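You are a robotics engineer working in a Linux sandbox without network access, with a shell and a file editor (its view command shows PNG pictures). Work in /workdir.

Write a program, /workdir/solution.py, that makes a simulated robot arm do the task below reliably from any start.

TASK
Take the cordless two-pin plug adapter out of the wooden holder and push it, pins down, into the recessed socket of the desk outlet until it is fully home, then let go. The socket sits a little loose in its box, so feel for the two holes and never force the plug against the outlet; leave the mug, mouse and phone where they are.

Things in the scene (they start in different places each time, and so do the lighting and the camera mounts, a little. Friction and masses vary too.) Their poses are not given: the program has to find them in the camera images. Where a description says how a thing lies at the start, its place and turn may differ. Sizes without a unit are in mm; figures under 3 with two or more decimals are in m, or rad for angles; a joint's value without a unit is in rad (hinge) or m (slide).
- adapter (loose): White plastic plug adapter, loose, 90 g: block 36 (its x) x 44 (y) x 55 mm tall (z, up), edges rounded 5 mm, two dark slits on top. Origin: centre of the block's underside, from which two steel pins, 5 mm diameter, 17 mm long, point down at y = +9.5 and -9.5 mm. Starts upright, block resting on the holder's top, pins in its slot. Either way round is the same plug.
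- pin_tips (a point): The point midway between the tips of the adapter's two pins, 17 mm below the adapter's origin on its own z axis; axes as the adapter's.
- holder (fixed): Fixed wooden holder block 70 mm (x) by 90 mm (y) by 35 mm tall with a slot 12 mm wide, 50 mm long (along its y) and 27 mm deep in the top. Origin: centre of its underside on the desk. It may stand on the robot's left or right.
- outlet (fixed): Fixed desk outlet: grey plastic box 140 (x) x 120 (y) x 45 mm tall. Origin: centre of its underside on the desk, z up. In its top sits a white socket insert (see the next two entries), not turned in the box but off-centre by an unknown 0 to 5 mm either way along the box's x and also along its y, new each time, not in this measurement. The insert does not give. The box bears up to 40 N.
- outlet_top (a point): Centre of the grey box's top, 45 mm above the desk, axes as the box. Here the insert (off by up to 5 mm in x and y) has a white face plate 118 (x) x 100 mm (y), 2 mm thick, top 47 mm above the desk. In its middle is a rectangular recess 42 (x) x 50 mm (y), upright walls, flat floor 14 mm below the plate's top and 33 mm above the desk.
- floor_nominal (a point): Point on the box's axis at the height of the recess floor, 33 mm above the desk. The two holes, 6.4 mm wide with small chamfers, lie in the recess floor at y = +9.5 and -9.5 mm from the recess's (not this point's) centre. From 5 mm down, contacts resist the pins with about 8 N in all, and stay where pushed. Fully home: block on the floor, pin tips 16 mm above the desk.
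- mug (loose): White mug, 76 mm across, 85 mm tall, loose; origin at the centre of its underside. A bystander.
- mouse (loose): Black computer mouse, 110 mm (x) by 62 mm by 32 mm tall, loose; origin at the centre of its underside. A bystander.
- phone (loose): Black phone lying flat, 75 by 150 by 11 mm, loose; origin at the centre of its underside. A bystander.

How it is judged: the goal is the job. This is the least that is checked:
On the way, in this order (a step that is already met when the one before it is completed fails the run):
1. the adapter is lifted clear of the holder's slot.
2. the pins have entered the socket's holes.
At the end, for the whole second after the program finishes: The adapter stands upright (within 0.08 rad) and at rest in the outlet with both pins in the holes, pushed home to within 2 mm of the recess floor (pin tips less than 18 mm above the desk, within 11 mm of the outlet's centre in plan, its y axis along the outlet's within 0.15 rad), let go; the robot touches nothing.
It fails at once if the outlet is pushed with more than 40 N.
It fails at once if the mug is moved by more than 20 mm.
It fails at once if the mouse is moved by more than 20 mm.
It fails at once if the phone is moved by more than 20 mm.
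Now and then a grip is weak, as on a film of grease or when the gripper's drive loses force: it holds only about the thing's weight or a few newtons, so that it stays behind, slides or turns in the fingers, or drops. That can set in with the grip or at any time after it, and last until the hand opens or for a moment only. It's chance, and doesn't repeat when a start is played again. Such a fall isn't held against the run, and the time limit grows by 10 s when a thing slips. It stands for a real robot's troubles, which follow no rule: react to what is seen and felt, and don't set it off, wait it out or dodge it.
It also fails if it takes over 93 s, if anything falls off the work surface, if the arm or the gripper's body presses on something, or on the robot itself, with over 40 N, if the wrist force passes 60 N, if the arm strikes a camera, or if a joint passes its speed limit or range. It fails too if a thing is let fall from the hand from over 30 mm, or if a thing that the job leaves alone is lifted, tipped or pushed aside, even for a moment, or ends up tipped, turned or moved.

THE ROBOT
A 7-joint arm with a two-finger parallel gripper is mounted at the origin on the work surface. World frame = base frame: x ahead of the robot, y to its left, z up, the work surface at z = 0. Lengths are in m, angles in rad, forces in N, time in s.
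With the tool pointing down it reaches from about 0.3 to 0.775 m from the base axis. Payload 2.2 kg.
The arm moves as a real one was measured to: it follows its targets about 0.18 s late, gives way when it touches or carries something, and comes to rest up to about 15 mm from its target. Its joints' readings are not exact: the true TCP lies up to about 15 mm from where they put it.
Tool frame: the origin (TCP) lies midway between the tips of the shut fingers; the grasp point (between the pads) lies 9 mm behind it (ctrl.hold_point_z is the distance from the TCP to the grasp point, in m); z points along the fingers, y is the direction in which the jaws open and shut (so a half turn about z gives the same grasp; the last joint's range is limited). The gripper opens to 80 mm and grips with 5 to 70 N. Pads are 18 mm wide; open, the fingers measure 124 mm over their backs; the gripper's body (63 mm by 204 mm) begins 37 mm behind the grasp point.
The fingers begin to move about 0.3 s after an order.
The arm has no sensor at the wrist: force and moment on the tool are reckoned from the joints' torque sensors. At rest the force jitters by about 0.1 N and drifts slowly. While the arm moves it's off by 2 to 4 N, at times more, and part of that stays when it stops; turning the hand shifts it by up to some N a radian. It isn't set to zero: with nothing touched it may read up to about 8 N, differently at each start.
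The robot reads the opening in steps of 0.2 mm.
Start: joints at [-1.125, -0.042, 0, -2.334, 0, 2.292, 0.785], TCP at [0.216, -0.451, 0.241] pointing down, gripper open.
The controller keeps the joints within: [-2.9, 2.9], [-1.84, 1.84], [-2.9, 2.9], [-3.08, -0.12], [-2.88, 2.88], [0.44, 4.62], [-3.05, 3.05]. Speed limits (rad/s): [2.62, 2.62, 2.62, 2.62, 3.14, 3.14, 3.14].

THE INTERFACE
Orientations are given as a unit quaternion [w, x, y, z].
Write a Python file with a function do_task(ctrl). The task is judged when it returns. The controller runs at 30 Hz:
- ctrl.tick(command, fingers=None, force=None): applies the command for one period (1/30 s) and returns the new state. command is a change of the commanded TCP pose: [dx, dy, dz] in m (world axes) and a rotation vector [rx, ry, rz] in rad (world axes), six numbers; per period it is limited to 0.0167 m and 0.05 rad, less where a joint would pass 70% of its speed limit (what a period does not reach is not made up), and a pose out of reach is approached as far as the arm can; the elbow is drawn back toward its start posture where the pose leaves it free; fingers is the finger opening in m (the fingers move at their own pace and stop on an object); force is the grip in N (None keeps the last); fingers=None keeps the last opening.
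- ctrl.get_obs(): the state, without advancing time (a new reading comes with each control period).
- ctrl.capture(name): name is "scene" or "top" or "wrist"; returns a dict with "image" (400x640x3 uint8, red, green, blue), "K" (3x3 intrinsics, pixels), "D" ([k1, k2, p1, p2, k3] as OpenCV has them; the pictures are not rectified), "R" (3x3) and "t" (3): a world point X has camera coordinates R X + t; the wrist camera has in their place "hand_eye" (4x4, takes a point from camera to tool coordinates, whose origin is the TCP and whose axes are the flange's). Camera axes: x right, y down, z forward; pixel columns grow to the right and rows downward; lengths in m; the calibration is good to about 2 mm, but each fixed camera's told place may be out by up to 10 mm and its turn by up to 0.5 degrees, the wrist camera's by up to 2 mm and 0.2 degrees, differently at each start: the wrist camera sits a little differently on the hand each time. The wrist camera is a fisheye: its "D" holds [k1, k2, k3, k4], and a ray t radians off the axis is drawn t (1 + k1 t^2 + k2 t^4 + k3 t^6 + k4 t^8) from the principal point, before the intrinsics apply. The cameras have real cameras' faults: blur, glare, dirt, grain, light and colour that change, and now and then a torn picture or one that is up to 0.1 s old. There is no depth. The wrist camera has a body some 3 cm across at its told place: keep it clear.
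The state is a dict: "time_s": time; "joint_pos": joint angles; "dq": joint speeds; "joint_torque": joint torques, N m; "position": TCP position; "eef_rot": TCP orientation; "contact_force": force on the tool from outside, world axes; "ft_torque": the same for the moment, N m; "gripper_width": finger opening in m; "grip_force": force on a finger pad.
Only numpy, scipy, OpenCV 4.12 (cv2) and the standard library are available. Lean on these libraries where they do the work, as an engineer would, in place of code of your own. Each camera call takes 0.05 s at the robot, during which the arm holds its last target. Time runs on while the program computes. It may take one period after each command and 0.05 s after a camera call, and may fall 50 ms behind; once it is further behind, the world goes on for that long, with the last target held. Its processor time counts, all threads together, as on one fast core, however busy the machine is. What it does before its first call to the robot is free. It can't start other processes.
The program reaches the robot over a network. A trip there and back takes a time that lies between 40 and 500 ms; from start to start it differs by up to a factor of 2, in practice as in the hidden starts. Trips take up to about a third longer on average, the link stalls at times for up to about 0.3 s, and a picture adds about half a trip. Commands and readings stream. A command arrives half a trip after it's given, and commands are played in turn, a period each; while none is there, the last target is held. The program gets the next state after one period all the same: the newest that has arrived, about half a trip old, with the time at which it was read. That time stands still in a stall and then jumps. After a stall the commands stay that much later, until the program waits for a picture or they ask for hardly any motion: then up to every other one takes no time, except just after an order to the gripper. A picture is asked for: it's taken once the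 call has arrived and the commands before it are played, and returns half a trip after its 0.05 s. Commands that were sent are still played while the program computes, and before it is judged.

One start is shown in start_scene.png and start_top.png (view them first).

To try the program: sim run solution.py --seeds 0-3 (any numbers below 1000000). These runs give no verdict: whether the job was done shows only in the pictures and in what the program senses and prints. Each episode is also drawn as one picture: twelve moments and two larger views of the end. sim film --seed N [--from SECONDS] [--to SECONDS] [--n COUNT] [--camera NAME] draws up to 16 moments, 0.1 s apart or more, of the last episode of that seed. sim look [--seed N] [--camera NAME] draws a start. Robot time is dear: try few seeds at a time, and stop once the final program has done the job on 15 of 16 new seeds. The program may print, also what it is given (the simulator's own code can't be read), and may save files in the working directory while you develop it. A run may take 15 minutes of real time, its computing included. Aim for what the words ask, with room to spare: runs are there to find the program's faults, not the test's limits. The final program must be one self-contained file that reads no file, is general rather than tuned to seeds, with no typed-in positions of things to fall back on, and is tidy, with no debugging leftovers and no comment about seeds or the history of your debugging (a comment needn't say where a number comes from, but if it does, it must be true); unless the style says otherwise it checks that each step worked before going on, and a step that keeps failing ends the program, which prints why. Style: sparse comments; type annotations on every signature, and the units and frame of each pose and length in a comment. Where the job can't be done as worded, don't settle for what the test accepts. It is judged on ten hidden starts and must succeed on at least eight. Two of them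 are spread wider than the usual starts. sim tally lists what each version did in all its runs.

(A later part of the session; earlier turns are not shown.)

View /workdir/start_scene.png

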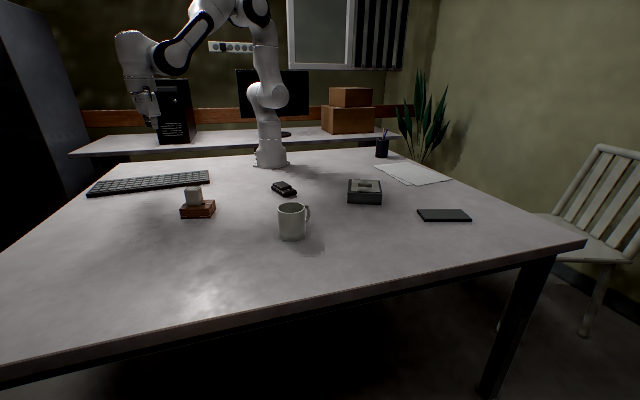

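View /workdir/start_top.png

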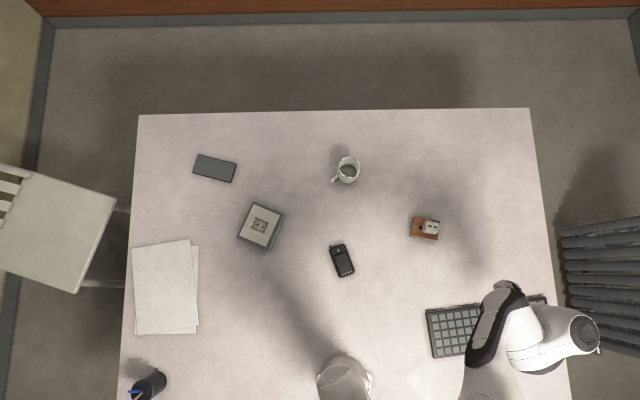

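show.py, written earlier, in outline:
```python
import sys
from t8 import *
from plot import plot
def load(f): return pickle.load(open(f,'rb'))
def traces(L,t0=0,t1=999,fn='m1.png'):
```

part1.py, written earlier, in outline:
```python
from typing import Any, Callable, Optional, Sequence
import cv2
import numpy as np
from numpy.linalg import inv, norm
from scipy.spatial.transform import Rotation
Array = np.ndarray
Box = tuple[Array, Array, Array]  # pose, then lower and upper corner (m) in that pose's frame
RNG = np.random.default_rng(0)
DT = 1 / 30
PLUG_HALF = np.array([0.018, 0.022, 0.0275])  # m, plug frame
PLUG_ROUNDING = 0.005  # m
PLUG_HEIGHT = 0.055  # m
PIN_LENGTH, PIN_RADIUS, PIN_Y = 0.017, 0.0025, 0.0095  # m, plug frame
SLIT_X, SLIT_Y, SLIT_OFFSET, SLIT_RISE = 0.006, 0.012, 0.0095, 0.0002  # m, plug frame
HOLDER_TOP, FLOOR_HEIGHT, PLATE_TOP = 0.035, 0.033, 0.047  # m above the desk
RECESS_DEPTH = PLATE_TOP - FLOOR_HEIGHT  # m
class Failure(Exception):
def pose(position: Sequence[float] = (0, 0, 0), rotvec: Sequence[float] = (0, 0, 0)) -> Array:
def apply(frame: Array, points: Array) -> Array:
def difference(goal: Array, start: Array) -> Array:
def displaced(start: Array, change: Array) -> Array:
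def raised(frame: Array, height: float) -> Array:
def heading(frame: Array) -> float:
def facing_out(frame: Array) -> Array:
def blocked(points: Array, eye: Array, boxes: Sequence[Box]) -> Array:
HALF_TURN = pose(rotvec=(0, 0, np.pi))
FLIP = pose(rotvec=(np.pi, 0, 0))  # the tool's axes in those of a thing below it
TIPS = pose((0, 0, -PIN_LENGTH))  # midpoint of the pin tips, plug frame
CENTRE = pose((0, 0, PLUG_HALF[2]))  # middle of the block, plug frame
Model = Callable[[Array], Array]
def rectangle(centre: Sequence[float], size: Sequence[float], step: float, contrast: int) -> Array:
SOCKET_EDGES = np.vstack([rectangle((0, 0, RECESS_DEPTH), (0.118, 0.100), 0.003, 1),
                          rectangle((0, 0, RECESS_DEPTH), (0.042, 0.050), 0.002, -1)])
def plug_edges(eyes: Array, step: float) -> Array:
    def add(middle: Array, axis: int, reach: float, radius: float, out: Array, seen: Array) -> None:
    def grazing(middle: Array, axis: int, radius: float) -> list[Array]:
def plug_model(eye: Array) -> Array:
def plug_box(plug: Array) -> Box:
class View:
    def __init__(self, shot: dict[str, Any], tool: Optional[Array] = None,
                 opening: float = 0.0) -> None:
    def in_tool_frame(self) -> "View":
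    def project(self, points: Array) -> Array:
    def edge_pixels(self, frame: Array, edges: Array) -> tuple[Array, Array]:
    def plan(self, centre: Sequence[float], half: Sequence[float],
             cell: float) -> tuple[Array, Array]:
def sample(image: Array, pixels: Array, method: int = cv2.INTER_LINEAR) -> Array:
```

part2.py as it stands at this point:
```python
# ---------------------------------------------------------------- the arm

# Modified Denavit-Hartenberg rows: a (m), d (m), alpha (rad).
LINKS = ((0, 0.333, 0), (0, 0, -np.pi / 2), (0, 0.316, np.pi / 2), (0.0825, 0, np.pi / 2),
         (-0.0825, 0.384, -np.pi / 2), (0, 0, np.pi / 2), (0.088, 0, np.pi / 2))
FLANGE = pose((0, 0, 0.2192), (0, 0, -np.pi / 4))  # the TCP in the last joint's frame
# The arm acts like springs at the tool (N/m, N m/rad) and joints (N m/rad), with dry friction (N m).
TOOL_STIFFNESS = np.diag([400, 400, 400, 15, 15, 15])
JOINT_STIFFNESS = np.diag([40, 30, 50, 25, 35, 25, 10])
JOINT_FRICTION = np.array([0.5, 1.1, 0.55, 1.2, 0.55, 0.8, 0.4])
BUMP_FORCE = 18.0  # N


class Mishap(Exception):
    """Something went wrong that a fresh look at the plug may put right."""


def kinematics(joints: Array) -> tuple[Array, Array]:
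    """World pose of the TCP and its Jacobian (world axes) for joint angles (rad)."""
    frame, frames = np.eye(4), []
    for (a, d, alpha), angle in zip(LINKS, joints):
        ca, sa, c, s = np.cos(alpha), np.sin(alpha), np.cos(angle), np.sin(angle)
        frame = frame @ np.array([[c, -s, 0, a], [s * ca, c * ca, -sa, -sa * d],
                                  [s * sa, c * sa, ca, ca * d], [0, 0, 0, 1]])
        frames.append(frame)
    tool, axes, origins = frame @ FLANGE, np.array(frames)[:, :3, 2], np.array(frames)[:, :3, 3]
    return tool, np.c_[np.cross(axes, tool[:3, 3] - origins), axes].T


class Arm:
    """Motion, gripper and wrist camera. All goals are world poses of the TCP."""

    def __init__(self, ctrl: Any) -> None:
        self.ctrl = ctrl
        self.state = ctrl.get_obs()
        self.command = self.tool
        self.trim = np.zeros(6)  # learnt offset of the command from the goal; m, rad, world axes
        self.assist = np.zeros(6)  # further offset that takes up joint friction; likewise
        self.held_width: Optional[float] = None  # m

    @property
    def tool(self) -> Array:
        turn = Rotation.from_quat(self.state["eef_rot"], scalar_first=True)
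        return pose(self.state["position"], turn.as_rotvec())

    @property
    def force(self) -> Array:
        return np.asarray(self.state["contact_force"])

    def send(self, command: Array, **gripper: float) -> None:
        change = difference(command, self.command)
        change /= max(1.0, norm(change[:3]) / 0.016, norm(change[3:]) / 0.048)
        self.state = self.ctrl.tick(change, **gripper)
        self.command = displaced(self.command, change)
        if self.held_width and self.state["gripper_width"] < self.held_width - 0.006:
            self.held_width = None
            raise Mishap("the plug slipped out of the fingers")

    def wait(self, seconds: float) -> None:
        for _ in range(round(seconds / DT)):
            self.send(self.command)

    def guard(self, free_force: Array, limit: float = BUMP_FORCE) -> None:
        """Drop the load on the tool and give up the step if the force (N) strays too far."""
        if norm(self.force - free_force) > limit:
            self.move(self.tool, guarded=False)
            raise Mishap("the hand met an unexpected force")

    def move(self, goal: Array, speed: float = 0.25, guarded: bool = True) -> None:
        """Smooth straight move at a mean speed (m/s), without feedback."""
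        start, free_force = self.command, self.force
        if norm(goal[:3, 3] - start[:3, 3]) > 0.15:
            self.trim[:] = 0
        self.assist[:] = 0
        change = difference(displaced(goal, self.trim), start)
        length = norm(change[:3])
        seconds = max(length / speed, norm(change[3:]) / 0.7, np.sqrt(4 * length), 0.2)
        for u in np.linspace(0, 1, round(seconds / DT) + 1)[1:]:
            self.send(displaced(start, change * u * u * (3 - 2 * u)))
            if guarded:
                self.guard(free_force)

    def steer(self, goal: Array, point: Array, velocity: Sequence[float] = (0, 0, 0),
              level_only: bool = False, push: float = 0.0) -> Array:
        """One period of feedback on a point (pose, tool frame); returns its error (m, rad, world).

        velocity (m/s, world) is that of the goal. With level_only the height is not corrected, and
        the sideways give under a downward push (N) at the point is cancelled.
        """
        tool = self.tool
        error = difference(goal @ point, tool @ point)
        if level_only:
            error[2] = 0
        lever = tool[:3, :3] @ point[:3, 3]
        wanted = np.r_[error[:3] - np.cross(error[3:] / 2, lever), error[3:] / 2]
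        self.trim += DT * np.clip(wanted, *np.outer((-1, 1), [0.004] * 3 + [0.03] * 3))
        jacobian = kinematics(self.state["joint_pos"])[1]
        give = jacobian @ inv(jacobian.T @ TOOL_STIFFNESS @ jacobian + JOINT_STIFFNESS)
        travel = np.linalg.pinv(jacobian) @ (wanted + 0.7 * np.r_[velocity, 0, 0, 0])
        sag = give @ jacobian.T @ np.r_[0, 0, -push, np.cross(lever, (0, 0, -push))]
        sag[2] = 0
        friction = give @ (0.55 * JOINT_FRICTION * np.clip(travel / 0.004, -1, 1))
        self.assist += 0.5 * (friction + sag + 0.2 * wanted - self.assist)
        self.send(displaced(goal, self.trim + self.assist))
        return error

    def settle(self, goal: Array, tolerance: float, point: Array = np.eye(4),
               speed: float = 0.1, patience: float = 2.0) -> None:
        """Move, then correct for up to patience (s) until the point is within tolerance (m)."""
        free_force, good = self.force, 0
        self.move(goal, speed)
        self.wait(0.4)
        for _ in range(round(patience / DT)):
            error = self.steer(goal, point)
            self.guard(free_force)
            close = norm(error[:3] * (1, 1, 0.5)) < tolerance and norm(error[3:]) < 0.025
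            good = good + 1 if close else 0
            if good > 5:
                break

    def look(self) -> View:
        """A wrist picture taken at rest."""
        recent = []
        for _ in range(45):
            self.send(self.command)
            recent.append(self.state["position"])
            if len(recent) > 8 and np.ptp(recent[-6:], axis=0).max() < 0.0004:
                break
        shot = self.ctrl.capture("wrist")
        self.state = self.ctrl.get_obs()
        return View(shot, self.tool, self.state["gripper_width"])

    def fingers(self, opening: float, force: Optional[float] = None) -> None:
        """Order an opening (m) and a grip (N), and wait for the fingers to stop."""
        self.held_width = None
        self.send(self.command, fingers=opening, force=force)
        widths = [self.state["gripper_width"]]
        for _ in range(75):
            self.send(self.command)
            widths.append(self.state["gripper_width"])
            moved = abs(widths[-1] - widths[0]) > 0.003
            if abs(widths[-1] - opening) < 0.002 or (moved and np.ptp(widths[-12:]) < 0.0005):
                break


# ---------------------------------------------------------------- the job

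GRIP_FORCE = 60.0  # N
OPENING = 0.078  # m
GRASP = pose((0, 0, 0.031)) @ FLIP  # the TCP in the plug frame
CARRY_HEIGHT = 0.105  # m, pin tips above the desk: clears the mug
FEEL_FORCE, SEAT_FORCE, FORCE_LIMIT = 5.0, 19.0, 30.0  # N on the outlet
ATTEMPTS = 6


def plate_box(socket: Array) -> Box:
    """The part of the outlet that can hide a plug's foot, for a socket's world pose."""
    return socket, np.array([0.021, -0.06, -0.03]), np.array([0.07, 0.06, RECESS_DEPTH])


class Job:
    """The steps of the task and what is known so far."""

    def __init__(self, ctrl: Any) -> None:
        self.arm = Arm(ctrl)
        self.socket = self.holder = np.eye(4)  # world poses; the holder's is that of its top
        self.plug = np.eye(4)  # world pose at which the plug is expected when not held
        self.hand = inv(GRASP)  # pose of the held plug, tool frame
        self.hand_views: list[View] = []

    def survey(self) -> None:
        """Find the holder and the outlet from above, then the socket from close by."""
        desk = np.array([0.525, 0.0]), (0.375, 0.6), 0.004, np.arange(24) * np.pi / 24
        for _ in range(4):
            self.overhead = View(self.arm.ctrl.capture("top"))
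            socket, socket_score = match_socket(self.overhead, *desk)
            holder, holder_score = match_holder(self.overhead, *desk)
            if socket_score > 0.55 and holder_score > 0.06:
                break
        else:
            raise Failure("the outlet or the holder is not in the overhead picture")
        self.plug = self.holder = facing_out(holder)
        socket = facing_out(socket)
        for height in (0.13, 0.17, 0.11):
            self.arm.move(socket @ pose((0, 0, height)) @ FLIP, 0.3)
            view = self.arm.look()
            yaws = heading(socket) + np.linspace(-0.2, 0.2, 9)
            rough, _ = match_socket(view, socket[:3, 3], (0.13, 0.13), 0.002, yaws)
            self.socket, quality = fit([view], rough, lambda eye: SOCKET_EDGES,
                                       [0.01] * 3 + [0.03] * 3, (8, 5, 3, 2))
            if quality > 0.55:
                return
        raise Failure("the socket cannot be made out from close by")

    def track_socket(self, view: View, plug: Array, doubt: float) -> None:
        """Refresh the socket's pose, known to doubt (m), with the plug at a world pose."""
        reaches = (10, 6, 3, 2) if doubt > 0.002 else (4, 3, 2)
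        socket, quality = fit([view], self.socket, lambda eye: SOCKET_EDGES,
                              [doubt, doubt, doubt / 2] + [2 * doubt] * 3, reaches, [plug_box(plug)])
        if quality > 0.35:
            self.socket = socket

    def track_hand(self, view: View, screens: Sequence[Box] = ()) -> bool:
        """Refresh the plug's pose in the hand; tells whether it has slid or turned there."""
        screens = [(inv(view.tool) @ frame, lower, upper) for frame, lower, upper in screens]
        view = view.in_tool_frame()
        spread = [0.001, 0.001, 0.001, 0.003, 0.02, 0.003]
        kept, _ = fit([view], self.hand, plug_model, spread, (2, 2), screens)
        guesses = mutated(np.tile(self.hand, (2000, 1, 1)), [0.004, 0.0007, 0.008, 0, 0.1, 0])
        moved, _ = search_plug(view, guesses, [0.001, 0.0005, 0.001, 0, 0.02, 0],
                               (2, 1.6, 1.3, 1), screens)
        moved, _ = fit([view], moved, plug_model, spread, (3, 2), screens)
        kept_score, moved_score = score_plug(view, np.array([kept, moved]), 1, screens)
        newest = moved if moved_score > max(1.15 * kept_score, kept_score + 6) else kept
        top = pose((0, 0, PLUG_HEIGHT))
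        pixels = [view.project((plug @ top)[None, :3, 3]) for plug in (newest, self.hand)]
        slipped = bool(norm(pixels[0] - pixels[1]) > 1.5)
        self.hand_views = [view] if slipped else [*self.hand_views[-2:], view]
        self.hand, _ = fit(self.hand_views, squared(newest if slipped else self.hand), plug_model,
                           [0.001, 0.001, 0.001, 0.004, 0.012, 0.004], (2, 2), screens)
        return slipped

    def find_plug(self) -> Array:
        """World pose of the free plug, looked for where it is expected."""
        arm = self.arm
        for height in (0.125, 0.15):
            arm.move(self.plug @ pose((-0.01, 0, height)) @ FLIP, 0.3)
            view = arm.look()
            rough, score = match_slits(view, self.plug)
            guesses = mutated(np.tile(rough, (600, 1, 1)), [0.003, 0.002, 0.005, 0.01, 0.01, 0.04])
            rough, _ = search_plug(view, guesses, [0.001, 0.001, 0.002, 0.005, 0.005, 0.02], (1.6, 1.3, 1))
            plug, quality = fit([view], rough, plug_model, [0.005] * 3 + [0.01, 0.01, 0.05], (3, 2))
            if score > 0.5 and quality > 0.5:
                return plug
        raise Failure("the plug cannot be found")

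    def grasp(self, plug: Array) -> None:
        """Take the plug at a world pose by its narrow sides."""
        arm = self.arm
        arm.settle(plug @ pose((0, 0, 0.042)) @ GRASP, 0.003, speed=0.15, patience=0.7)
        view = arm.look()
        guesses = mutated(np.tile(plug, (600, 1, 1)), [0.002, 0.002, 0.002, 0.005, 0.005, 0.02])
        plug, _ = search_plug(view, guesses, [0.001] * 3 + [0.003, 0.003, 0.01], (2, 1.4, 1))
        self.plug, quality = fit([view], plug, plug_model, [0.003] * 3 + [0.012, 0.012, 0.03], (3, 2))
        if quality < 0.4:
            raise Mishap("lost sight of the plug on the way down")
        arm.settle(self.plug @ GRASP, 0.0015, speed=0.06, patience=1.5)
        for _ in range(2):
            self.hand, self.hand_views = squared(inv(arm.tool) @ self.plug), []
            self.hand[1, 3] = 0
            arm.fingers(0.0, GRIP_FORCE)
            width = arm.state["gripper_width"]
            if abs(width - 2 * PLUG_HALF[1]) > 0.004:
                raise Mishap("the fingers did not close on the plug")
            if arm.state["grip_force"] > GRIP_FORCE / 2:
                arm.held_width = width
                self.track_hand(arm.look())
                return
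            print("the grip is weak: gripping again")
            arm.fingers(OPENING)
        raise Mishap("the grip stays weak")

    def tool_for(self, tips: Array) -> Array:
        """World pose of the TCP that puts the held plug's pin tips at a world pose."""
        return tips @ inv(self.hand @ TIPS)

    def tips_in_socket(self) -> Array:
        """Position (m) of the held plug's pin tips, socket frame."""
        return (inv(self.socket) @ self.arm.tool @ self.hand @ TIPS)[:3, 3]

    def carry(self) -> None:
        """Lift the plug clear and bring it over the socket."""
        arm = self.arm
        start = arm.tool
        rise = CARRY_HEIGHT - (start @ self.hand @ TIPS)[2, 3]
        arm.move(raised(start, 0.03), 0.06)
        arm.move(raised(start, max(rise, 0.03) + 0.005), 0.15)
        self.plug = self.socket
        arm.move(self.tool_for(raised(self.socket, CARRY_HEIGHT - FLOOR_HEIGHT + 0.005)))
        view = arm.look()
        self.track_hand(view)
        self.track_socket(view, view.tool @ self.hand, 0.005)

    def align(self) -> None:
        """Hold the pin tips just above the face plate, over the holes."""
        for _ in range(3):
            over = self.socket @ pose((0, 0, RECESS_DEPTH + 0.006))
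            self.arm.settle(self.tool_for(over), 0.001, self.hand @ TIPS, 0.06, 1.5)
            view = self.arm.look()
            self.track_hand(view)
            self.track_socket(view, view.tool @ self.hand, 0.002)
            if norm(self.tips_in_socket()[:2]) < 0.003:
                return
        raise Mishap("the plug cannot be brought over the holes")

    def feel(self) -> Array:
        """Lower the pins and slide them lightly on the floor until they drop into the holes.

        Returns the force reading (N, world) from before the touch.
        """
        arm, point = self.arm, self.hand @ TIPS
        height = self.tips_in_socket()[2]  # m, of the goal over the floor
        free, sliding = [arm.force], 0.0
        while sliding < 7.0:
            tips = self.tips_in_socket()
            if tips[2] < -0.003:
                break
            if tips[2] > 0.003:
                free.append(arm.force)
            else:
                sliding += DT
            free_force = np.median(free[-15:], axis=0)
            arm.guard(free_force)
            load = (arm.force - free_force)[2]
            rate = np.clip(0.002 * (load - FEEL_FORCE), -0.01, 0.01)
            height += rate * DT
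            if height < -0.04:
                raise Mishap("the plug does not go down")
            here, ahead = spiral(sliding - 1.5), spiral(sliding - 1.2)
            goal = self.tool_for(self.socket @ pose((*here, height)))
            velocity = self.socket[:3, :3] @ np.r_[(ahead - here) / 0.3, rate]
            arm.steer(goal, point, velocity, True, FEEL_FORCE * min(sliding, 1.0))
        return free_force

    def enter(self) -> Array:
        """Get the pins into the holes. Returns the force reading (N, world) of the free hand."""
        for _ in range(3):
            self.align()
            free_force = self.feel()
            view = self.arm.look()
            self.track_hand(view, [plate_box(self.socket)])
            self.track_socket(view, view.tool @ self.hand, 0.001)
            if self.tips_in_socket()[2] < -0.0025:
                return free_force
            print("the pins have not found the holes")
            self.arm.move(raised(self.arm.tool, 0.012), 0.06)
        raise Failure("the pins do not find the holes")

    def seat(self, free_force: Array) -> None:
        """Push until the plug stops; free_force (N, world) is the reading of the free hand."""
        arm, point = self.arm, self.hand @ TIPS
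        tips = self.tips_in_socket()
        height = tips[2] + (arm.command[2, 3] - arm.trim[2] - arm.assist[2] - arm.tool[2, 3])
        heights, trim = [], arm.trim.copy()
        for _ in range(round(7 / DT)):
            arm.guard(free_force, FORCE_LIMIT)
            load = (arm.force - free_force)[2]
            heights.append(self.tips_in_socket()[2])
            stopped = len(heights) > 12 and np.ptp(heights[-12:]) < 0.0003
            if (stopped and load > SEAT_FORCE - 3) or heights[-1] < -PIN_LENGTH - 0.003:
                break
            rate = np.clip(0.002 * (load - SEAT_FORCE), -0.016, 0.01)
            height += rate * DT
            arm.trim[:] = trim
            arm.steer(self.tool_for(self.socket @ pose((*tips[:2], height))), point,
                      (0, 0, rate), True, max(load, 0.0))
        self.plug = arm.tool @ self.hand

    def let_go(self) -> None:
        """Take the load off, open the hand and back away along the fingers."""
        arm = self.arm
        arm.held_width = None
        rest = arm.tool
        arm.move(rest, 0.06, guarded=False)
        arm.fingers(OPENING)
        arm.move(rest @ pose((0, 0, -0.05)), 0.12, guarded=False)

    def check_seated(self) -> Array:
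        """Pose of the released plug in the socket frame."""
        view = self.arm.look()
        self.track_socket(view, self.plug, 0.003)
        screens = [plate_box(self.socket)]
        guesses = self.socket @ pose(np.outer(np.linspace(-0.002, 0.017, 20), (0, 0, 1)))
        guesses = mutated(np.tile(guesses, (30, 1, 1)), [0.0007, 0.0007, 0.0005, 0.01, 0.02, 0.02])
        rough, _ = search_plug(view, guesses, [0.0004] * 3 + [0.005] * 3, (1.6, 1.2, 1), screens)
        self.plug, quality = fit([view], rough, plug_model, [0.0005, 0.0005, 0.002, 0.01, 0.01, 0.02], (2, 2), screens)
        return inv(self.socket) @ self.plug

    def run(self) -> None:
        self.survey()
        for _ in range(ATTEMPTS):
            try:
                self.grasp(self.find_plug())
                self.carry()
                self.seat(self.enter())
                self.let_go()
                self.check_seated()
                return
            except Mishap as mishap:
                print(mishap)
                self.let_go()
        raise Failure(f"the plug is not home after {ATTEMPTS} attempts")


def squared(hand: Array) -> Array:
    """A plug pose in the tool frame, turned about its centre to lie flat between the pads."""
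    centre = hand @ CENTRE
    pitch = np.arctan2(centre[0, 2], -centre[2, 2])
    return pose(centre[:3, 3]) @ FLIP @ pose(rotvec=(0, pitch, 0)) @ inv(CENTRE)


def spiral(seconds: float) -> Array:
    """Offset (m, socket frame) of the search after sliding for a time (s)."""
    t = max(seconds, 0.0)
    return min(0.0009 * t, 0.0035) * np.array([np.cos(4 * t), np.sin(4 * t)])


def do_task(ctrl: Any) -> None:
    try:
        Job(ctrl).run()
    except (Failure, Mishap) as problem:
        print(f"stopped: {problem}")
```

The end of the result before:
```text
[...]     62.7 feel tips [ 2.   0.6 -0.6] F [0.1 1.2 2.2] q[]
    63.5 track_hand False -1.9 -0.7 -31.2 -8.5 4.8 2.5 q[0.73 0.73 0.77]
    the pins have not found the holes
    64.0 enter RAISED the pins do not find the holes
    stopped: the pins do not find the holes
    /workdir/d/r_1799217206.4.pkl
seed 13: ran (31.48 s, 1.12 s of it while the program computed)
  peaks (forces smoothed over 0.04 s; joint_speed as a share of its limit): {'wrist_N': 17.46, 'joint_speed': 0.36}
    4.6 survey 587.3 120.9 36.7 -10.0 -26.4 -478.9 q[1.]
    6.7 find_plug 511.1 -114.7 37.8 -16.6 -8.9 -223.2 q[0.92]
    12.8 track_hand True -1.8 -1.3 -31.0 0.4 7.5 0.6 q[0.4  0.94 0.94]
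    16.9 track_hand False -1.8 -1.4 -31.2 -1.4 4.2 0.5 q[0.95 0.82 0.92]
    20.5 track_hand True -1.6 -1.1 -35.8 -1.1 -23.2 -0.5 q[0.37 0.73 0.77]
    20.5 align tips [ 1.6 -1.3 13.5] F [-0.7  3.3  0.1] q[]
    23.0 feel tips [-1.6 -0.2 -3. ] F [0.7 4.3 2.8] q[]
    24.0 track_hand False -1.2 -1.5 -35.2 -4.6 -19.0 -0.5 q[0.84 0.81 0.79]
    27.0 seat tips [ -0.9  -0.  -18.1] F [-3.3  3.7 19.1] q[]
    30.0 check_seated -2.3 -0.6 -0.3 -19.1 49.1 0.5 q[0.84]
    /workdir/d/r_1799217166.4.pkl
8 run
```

```bash
cd /workdir; python3 show.py d/r_1799217206.4.pkl 23 50; python3 -c "
from show import *
traces(load('d/r_1799217085.5.pkl'),17,41,'m2.png')"
```

View /workdir/m.png

View /workdir/m1.png

View /workdir/m2.png

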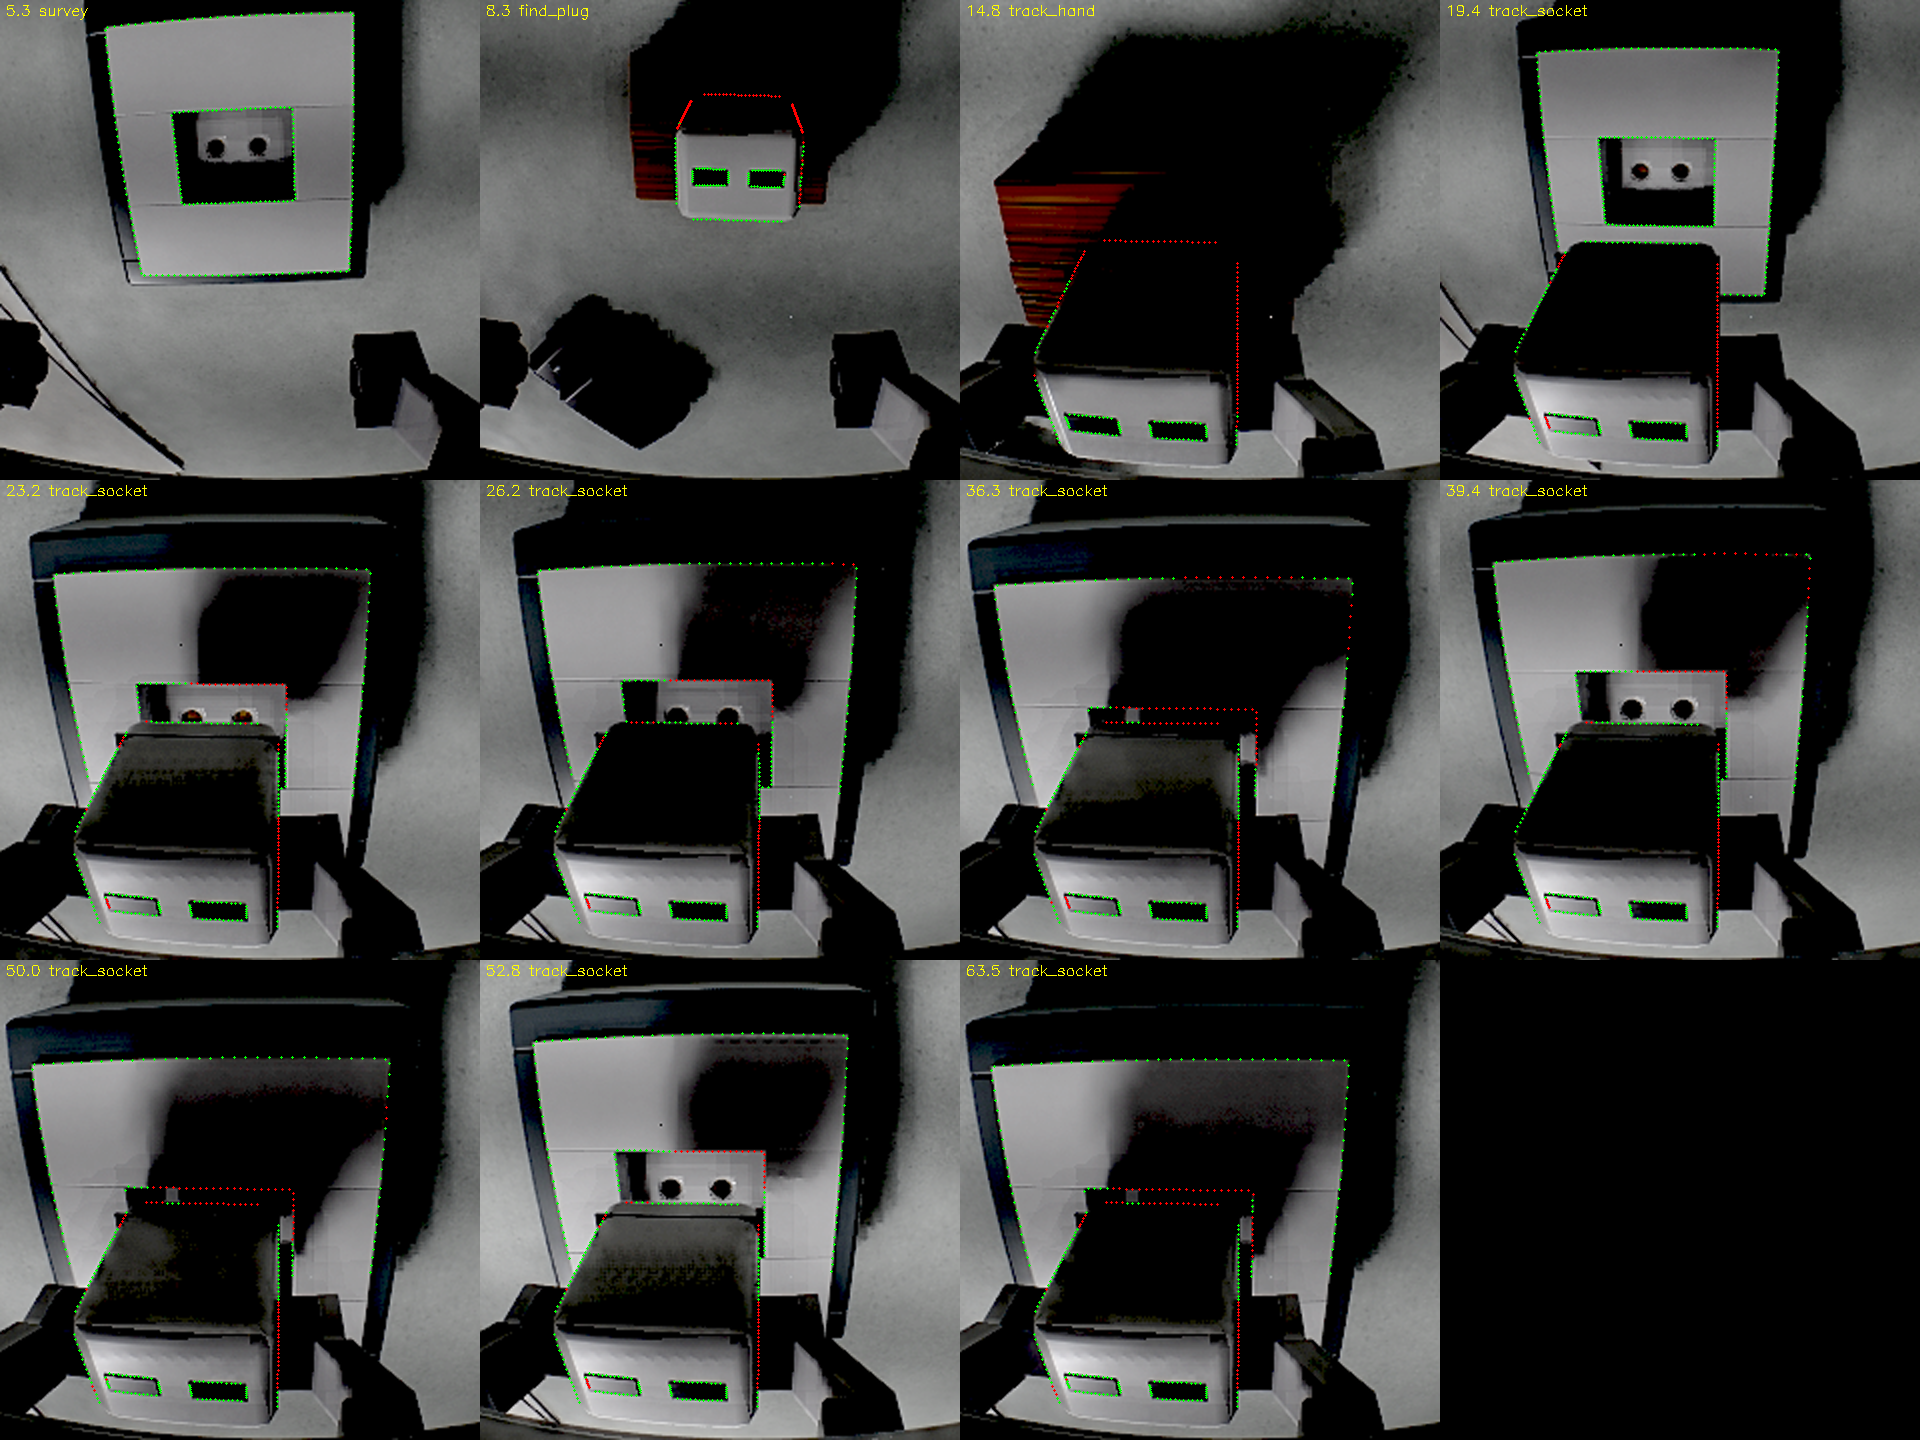

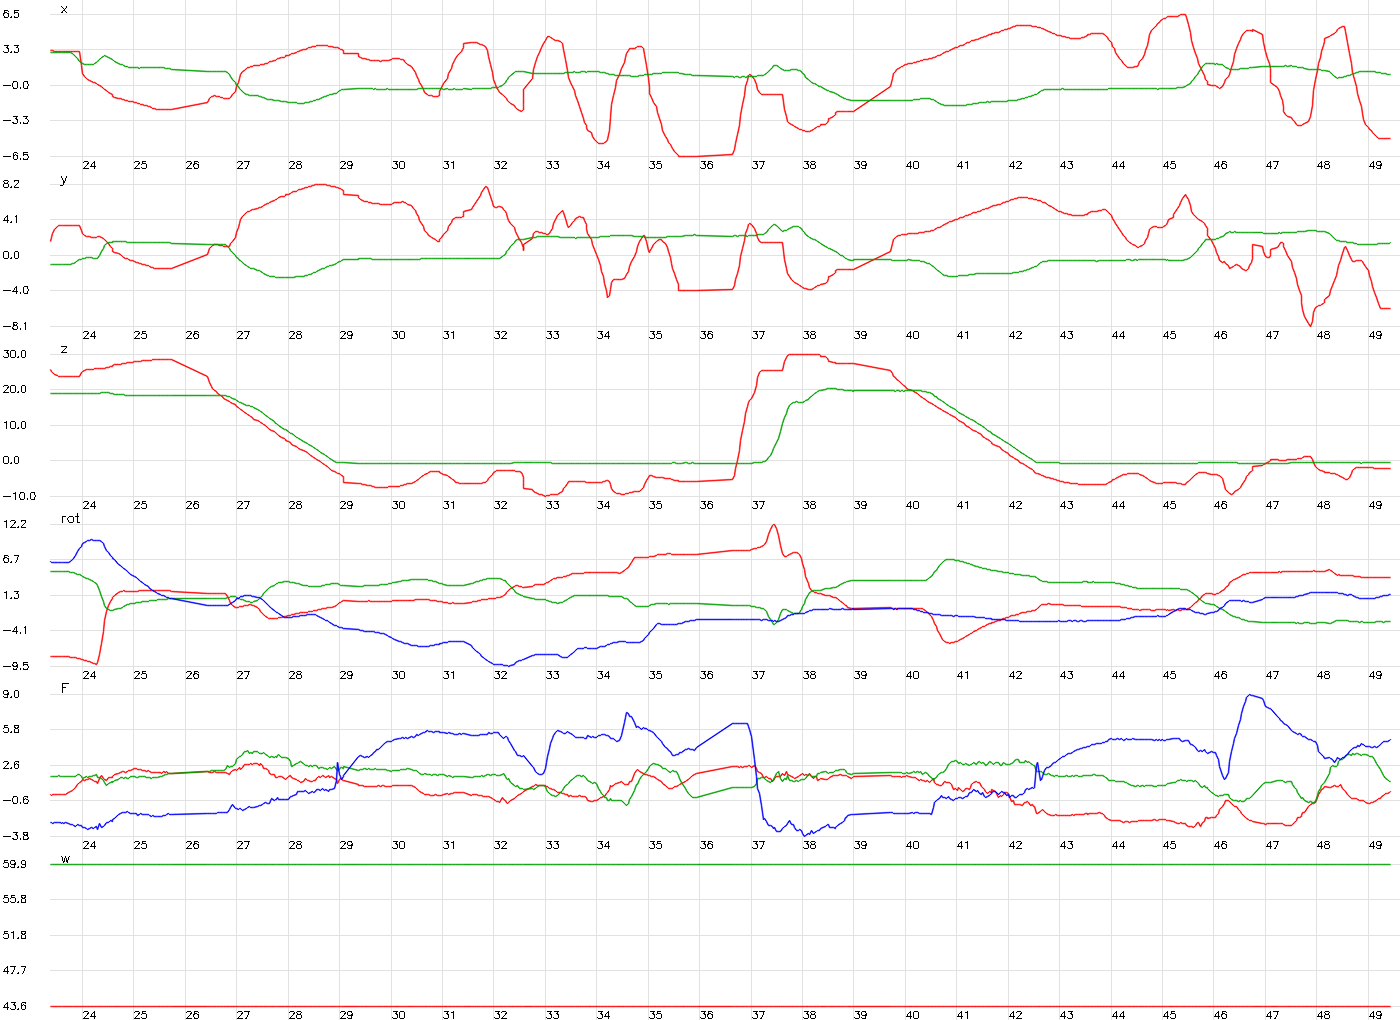

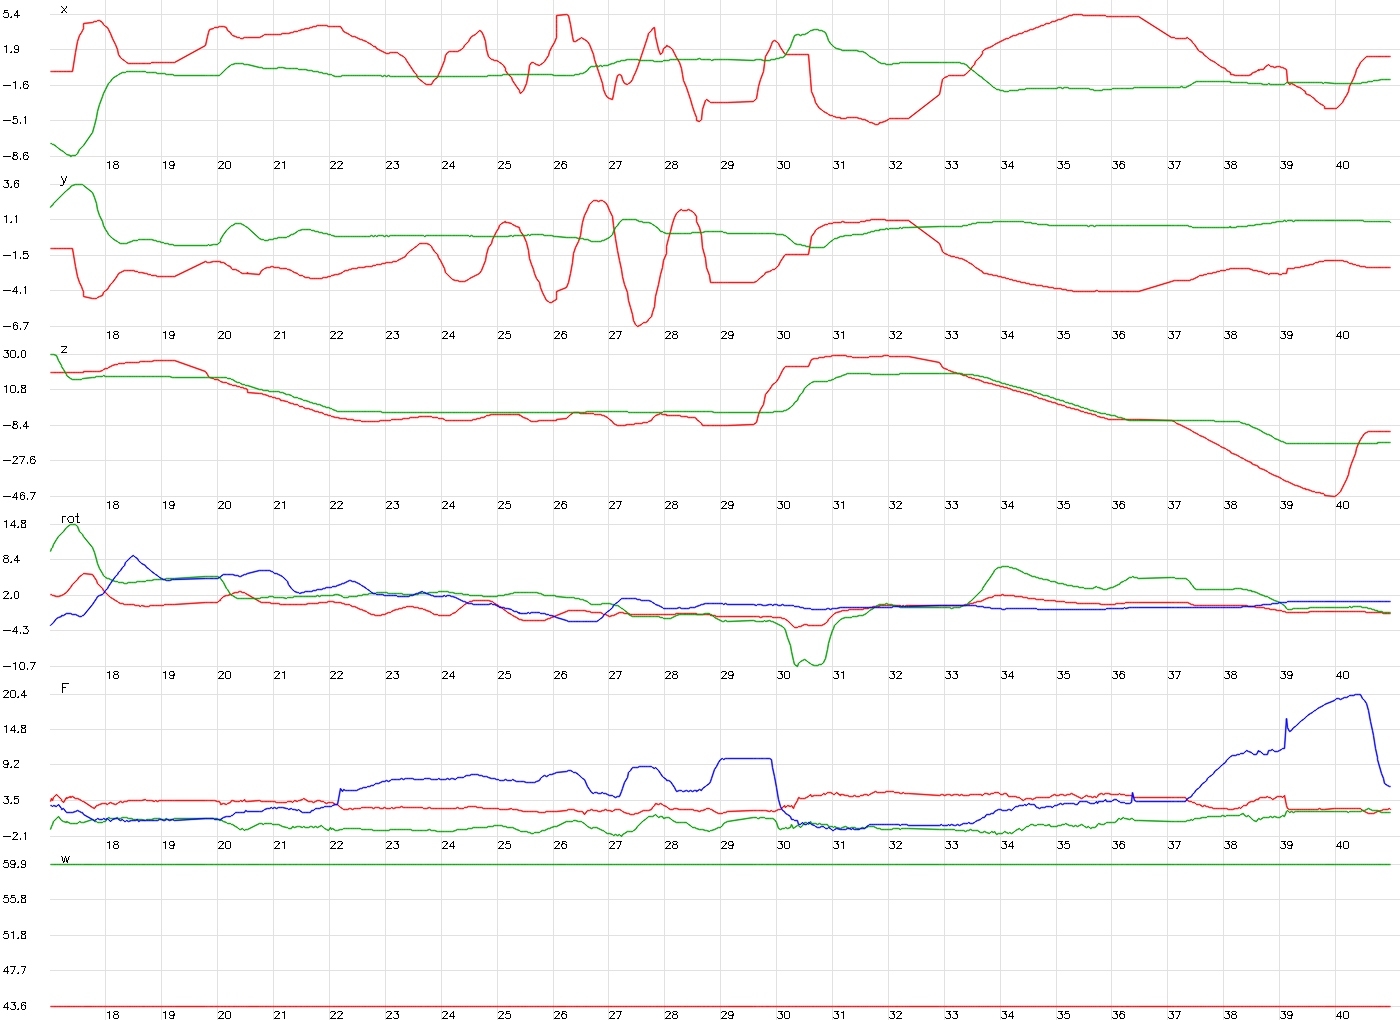

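```bash
cd /workdir; cat > cal2.py <<'E'
from show import *
import part1,collections
src=open('part2.py').read()
exec('def plate_box'+src.split('def plate_box')[1].split('class Job')[0]);exec('def squared'+src.split('def squared')[1].split('def spiral')[0])
R=collections.defaultdict(list);RS=collections.defaultdict(list);HO=[]
for f in sorted(glob.glob('d/r_*.pkl')):
    L=load(f);ev=L['ev']
    for e in [e for e in ev if e['name']=='align'][-1:]+[e for e in ev if e['name']=='carry']:
        v=View(*L['shots'][e['shot']]);P=v.tool@e['hand']
        for T,M,out,scr in ((P,plug_model(apply(inv(P),v.eye[None])[0]),R,[]),(e['socket'],SOCKET_EDGES,RS,[plug_box(P)])):
            M=M[(M[:,10]>0)&~blocked(apply(T,M[:,:3]),v.eye,[*v.screens,*scr])];fo,n,w,sg=find_edges(v,T,M,2);r=((fo-v.project(apply(T,M[:,:3])))*n).sum(1)
            g=collections.defaultdict(list)
            for m,ri,wi in zip(M,r,w):
                if wi>.3: g[(int(m[9]),int(m[3:6].argmax()),tuple(np.sign(np.round(m[6:9],3)).astype(int).tolist()),int(np.sign(m[1])) if m[9]<0 and out is R else 0)].append(ri)
            for k in g:
                if len(g[k])>3: out[k].append(np.median(g[k]))
        # holes
        S=e['socket'];gx=np.arange(-.008,.008,.0002);gy=np.arange(-.016,.016,.0002);G=np.stack(np.meshgrid(gx,gy,[0],indexing='ij'),-1)[:,:,0]
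        if e['name']=='carry':
            im=sample(v.rgb,v.project(apply(S,G)),cv2.INTER_CUBIC).clip(0,255);im=cv2.resize((im[...,::-1]/im.max()*255).astype('u1'),None,fx=2,fy=2)
            for y in (-.0095,.0095): cv2.circle(im,(int((y+.016)/.0001),80),32,(0,255,0))
            HO.append(im)
for D in (R,RS):
    for k in sorted(D): print(k,len(D[k]),np.round(np.median(D[k]),2),np.round(np.std(D[k]),2))
    print()
sheet(HO,4)
E
python3 cal2.py
```

View /workdir/m.png

```text
(-1, 0, (0, -1, 0), -1) 20 0.25 0.42
(-1, 0, (0, -1, 0), 1) 20 -0.08 0.2
(-1, 0, (0, 1, 0), -1) 20 0.16 0.11
(-1, 0, (0, 1, 0), 1) 19 0.38 0.3
(-1, 1, (-1, 0, 0), -1) 20 0.01 0.15
(-1, 1, (-1, 0, 0), 1) 20 0.13 0.21
(-1, 1, (1, 0, 0), -1) 20 0.09 0.14
(-1, 1, (1, 0, 0), 1) 20 0.03 0.17
(0, 0, (0, -1, -1), 0) 8 0.69 0.28
(0, 0, (0, -1, 1), 0) 4 -0.26 0.41
(0, 0, (0, 1, 1), 0) 20 -0.18 0.11
(0, 1, (-1, 0, 1), 0) 3 -0.94 0.57
(0, 1, (1, 0, -1), 0) 20 0.14 0.25
(0, 2, (-1, -1, 0), 0) 8 -0.47 1.04
(0, 2, (1, -1, 0), 0) 12 0.15 0.55
(0, 2, (1, 1, 0), 0) 20 -0.09 0.3

(-1, 0, (0, -1, 0), 0) 19 -0.01 0.12
(-1, 0, (0, 1, 0), 0) 18 0.03 0.08
(-1, 1, (-1, 0, 0), 0) 8 0.11 0.04
(-1, 1, (1, 0, 0), 0) 20 -0.06 0.94
(1, 0, (0, -1, 0), 0) 20 -0.02 0.09
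(1, 0, (0, 1, 0), 0) 20 -0.04 0.04
(1, 1, (-1, 0, 0), 0) 10 -0.07 0.09
(1, 1, (1, 0, 0), 0) 20 0.07 0.08
```

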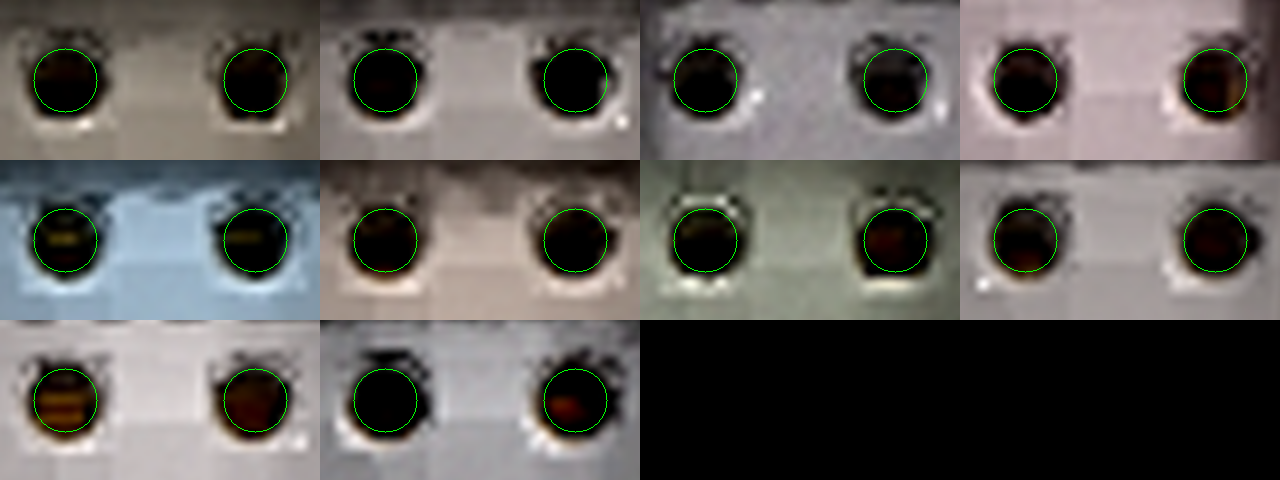

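```bash
cd /workdir; cat > cal3.py <<'E'
from show import *
import part1,collections
src=open('part2.py').read()
exec('def plate_box'+src.split('def plate_box')[1].split('class Job')[0]);exec('def squared'+src.split('def squared')[1].split('def spiral')[0])
runs=[]
for f in sorted(glob.glob('d/r_*.pkl')):
    L=load(f);ev=L['ev'];se=[e for e in ev if e['name']=='seat']
    if not se: continue
    se=se[0];T=lambda o:pose(o['position'],Rotation.from_quat(o['eef_rot'],scalar_first=True).as_rotvec())
    lg=[e for e in ev if e['name']=='let_go' and e['t']>se['t']][0]
    tool=T([o for c,o in L['ticks'][se['tick']:lg['tick']] if o['gripper_width']<.045][-1])
    sh=[e['shot'] for e in ev if e['name']=='track_hand' and e['t']<se['t']]
    runs.append((se,tool,[View(*L['shots'][i]).in_tool_frame() for i in sh[-2:]]))
def test(name,model,sp=[.003,.003,.003,.004,.02,.004]):
    out=[]
    for se,tool,vs in runs:
        h,q=fit(vs,squared(se['hand']),model,sp,(2,2,2));X=fmt(inv(se['socket'])@tool@h@TIPS);X[2]+=17;out.append(X)
    out=np.array(out);print(name,out.mean(0),out.std(0));return out
def sub(f):
    def m(e):
        M=plug_model(e);M[:,10]*=f(M);return M
    return m
if __name__=='__main__':
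  print(test('all',plug_model))
  test('slits',sub(lambda M:M[:,9]<0))
  test('slits+bottom',sub(lambda M:(M[:,9]<0)|(M[:,2]<.005)))
  test('outline',sub(lambda M:M[:,9]==0))
  test('no top sides',sub(lambda M:~((M[:,9]==0)&(M[:,3]==1))))
  test('no verticals',sub(lambda M:~((M[:,9]==0)&(M[:,5]==1))))
  for sh in (.1,.2,.3):
    def m(e):
        M=plug_model(e);M[:,:3]-=(M[:,9:10]==0)*M[:,6:9]*sh*1e-3;return M
    test(f'shrink {sh}',m)
E
python3 cal3.py
```

```text
all [-0.07 -0.19 -0.29 -1.02 -6.93  1.53] [0.35 0.28 0.41 2.31 5.14 6.28]
[[ -0.3  -0.5  -0.5   0.8  -6.8  10.1]
 [  0.4   0.2   0.5   1.8  -6.2  -8.7]
 [  0.5  -0.6  -0.3  -1.3 -16.9   9.5]
 [  0.   -0.3   0.   -4.   -5.3  -0.1]
 [ -0.2   0.1   0.    0.6  -3.7  -5.6]
 [ -0.3  -0.   -0.9  -1.7  -9.7  -0.5]
 [  0.   -0.2  -0.1   2.1  -5.7   8. ]
 [  0.   -0.5  -0.6  -3.9 -11.1   3. ]
 [ -0.7   0.1  -0.7  -3.6   3.   -1.9]]
slits [ 0.38 -0.12  0.19  1.47 -4.91  1.64] [0.58 0.39 0.2  1.79 7.27 6.22]
slits+bottom [ 0.04 -0.18  0.27  0.93  1.06  2.14] [0.32 0.4  0.17 2.15 6.67 6.19]
outline [-0.39 -0.07 -0.72 -0.17 -5.28  0.24] [0.4  0.29 0.65 2.83 6.74 6.1 ]
no top sides [-0.16 -0.12 -0.13  0.53 -3.06  1.27] [0.32 0.27 0.44 2.1  5.78 6.22]
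no verticals [ 0.09 -0.17 -0.27 -0.42 -8.07  2.5 ] [0.29 0.37 0.37 2.51 3.6  6.19]
shrink 0.1 [ 0.14 -0.27 -0.03 -1.12 -5.31  1.42] [0.33 0.28 0.37 2.48 4.81 6.29]
shrink 0.2 [ 0.39 -0.36  0.22 -1.2  -4.2   1.26] [0.32 0.29 0.37 2.62 4.86 6.36]
shrink 0.3 [ 0.59 -0.42  0.43 -1.21 -3.2   1.22] [0.33 0.29 0.37 2.56 4.69 6.39]
```

```bash
cd /workdir; cat > cal4.py <<'E'
from show import *
for f in sorted(glob.glob('d/r_*.pkl')):
    L=load(f);ev=[e for e in L['ev'] if e['name']=='track_socket'];print(f)
    for a,b in zip(ev,ev[1:]):
        tool=L['shots'][b['shot']][1];P=tool@b['hand']@TIPS
        print('  ',round(b['t'],1),'tips',fmt(inv(b['socket'])@P)[:3],'shift',(fmt(inv(b['socket'])@P)-fmt(inv(a['socket'])@P))[:3].round(1),'hand',(fmt(b['hand']@TIPS)-fmt(a['hand']@TIPS))[:3].round(1))
E
python3 cal4.py
```

```text
d/r_1799216869.2.pkl
   19.7 tips [ 0.1 -1.1 18.9] shift [ 0.5 -1.4  0.3] hand [ 0.1 -0.1  0.1]
   23.2 tips [-1.  -0.8 -5.8] shift [ 0.4 -0.9  0.1] hand [ 0.1 -0.1  0.2]
   29.2 tips [ 5.4  1.7 32.2] shift [-0.5  1.2 -0.1] hand [0. 0. 0.]
d/r_1799216872.9.pkl
   22.3 tips [ 1.  -2.5 18. ] shift [ 1.5 -0.8  0.2] hand [0. 0. 0.]
   25.6 tips [-0.3 -0.9 -4.9] shift [ 0.7 -0.4 -0.1] hand [ 0.1  0.1 -0.1]
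   31.5 tips [ 4.8  4.6 32.3] shift [-0.9  0.5 -0.2] hand [0. 0. 0.]
d/r_1799217053.0.pkl
   20.8 tips [-0.1 -0.8 17.4] shift [ 0.1 -1.  -0.1] hand [0. 0. 0.]
   24.4 tips [-1.1 -0.7 -5.4] shift [ 0.1 -0.8  0.1] hand [0.1 0.  0.1]
   30.4 tips [ 5.9  0.1 33.4] shift [0.  1.1 0.1] hand [0. 0. 0.]
d/r_1799217055.0.pkl
   20.8 tips [ 0.3 -2.7 18.3] shift [ 0.  -2.2 -0.2] hand [ 0.   0.2 -0.1]
   24.6 tips [-1.3 -0.7 -5.3] shift [ 0. -1.  0.] hand [ 0.1  0.2 -0.1]
   30.6 tips [ 6.8 -2.5 33.7] shift [-0.1  1.2  0.2] hand [0. 0. 0.]
d/r_1799217059.0.pkl
   22.6 tips [ 0.3 -2.5 18.7] shift [ 0.8 -2.1 -0.1] hand [0. 0. 0.]
   26.1 tips [-0.8 -0.5 -5.1] shift [ 0.2 -0.6 -0.1] hand [0.1 0.2 0. ]
   32.0 tips [ 6.3  2.1 32.2] shift [-0.6  1.1 -0.1] hand [0. 0. 0.]
d/r_1799217085.5.pkl
   19.6 tips [-0.4 -0.9 17.4] shift [ 0.  -1.2  0. ] hand [0.  0.  0.1]
   29.4 tips [ 1.3 -0.8 -1.3] shift [ 0.1 -0.7  0.2] hand [0.  0.1 0.1]
   32.6 tips [ 0.6  0.5 19.3] shift [-0.3  0.7 -0.2] hand [-0.2 -0.1  0. ]
   36.8 tips [-1.6 -0.2 -6. ] shift [ 0.2 -0.9  0. ] hand [0.1 0.  0.1]
   42.9 tips [ 6.  -1.2 35.7] shift [0.  1.5 0.1] hand [0. 0. 0.]
d/r_1799217129.2.pkl
   20.9 tips [ 1.4 -0.5 18.8] shift [ 0.4 -1.   0.1] hand [0.2 0.  0. ]
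   24.6 tips [-0.2 -0.6 -5. ] shift [ 0.1 -0.9  0.1] hand [ 0.6  0.1 -0.1]
   30.7 tips [ 6.4  0.7 33. ] shift [-0.1  1.4  0.3] hand [0. 0. 0.]
d/r_1799217139.9.pkl
   22.7 tips [-0.1 -0.2 17.6] shift [-0.4 -0.6  0. ] hand [0. 0. 0.]
   26.3 tips [-1.4  0.3 -5.7] shift [-0.5 -0.7  0.1] hand [0.1 0.  0. ]
   32.4 tips [ 5.2 -4.6 32.8] shift [ 0.8  1.2 -0.2] hand [0. 0. 0.]
d/r_1799217166.4.pkl
   20.5 tips [ 1.6 -1.3 13.5] shift [ 1.4 -1.1 -0.1] hand [ 0.6 -0.3  4.6]
   24.0 tips [-0.9 -0.7 -5.8] shift [ 0.4 -0.1  0.2] hand [ 0.4  0.5 -0.6]
   30.0 tips [ 5.6  4.8 33.1] shift [-1.   0.9  0.2] hand [0. 0. 0.]
d/r_1799217206.4.pkl
   23.2 tips [ 3.  -0.7 19. ] shift [ 1.8 -0.5 -0.2] hand [-0.1  0.4 -0.1]
   26.2 tips [ 1.4  1.2 18.3] shift [ 0.2 -0.2 -0.1] hand [-0.1  0.  -0.1]
   36.3 tips [ 1.5  2.3 -0.6] shift [0.8 0.1 0.2] hand [-0.1 -0.1  0. ]
   39.4 tips [-1.4 -0.6 19.6] shift [-0.7 -0.1 -0.2] hand [-0.1  0.   0. ]
   50.0 tips [ 1.4  1.3 -0.6] shift [0.7 0.  0.1] hand [-0.1  0.   0. ]
   52.8 tips [-1.3 -1.2 20.5] shift [-0.7  0.  -0.1] hand [0. 0. 0.]
   63.5 tips [ 1.9  1.1 -0.5] shift [0.7 0.  0.2] hand [0. 0. 0.]
```

```bash
cd /workdir; cat > cal5.py <<'E'
from cal3 import *
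cases=[]
for f in sorted(glob.glob('d/r_*.pkl')):
    L=load(f);ev=L['ev']
    for i,e in enumerate(ev):
        if e['name']=='feel':
            s=ev[i+2];tool=L['shots'][s['shot']][1];sh=[x['shot'] for x in ev[:i+2] if x['name']=='track_hand']
            cases.append((s,tool,[View(*L['shots'][k]).in_tool_frame() for k in sh[-(2 if '7166' in f else 3):]]))
def test(name,model,sp=[.003,.003,.003,.004,.03,.004]):
    out=[]
    for se,tool,vs in cases:
        h,q=fit(vs,squared(se['hand']),model,sp,(2,2,2));out.append(fmt(inv(se['socket'])@tool@h@TIPS))
    out=np.array(out);i=out[:,2]<-3;print(name,'\n x',out[i,0],out[i,0].mean(),'\n y',out[i,1],out[i,1].mean(),'\n z',out[i,2],'\n p',out[i,4],'\n floor',out[~i,:3].tolist())
test('all',plug_model)
test('slits+bottom',sub(lambda M:(M[:,9]<0)|(M[:,2]<.005)))
test('slits+bottom, rest .2',sub(lambda M:np.where((M[:,9]<0)|(M[:,2]<.005),1,.2)))
def m(e):
    M=plug_model(e);M[:,:3]-=(M[:,9:10]==0)*M[:,6:9]*.15*1e-3;M[:,10]*=np.where((M[:,9]<0)|(M[:,2]<.005),1,.3);return M
test('shrink',m)
E
python3 cal5.py
```

```text
all 
 x [-0.9 -0.4 -1.1 -1.3 -0.8 -1.5 -0.2 -1.4 -0.9] -0.9444444444444444 
 y [-0.9 -1.  -0.7 -0.7 -0.5 -0.2 -0.6  0.3 -0.8] -0.5666666666666667 
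 z [-5.6 -4.8 -5.5 -5.3 -5.1 -6.  -5.1 -5.7 -5.7] 
 p [ 0.3  1.2  2.1  2.9  3.1  2.1 -6.1  0.  11.8] 
 floor [[1.3, -0.8, -1.3], [1.4, 2.3, -0.6], [1.4, 1.3, -0.6], [1.9, 1.1, -0.5]]
slits+bottom 
 x [-0.7 -0.4 -1.  -1.2 -0.7 -0.9 -0.3 -1.2 -0.8] -0.8 
 y [-1.1 -0.5 -0.7 -0.4 -0.7 -0.5 -0.7  0.3 -0.6] -0.5444444444444444 
 z [-4.4 -5.  -4.9 -5.1 -4.6 -4.8 -4.9 -4.6 -4.9] 
 p [18.6 -1.8 11.1  5.2  9.9 15.2 -2.5 15.2 23.9] 
 floor [[1.7, -1.1, -0.3], [1.9, 2.8, 0.1], [1.7, 1.8, -0.0], [2.2, 1.6, 0.0]]
slits+bottom, rest .2 
 x [-0.8 -0.4 -1.1 -1.2 -0.7 -1.  -0.2 -1.3 -0.8] -0.8333333333333334 
 y [-0.9 -0.8 -0.7 -0.5 -0.7 -0.6 -0.7  0.3 -0.6] -0.5777777777777777 
 z [-4.8 -4.8 -5.  -5.1 -4.9 -5.1 -5.  -5.  -5.1] 
 p [13.5  2.   9.5  5.2  6.6 10.9 -4.3  9.6 21.6] 
 floor [[1.6, -1.1, -0.7], [1.9, 2.4, 0.2], [1.8, 1.4, 0.1], [2.2, 1.2, 0.2]]
shrink 
 x [-0.5 -0.  -0.8 -0.9 -0.4 -0.8  0.1 -1.  -0.5] -0.5333333333333334 
 y [-1.  -0.9 -0.8 -0.6 -0.7 -0.7 -0.8  0.1 -0.7] -0.6777777777777778 
 z [-4.8 -4.4 -5.  -5.  -4.7 -5.1 -4.8 -5.  -5.1] 
 p [ 8.6  2.7  5.9  2.8  5.4  7.6 -4.3  6.1 18.2] 
 floor [[1.9, -1.2, -0.6], [2.1, 2.2, 0.2], [2.0, 1.2, 0.1], [2.4, 1.0, 0.2]]
```

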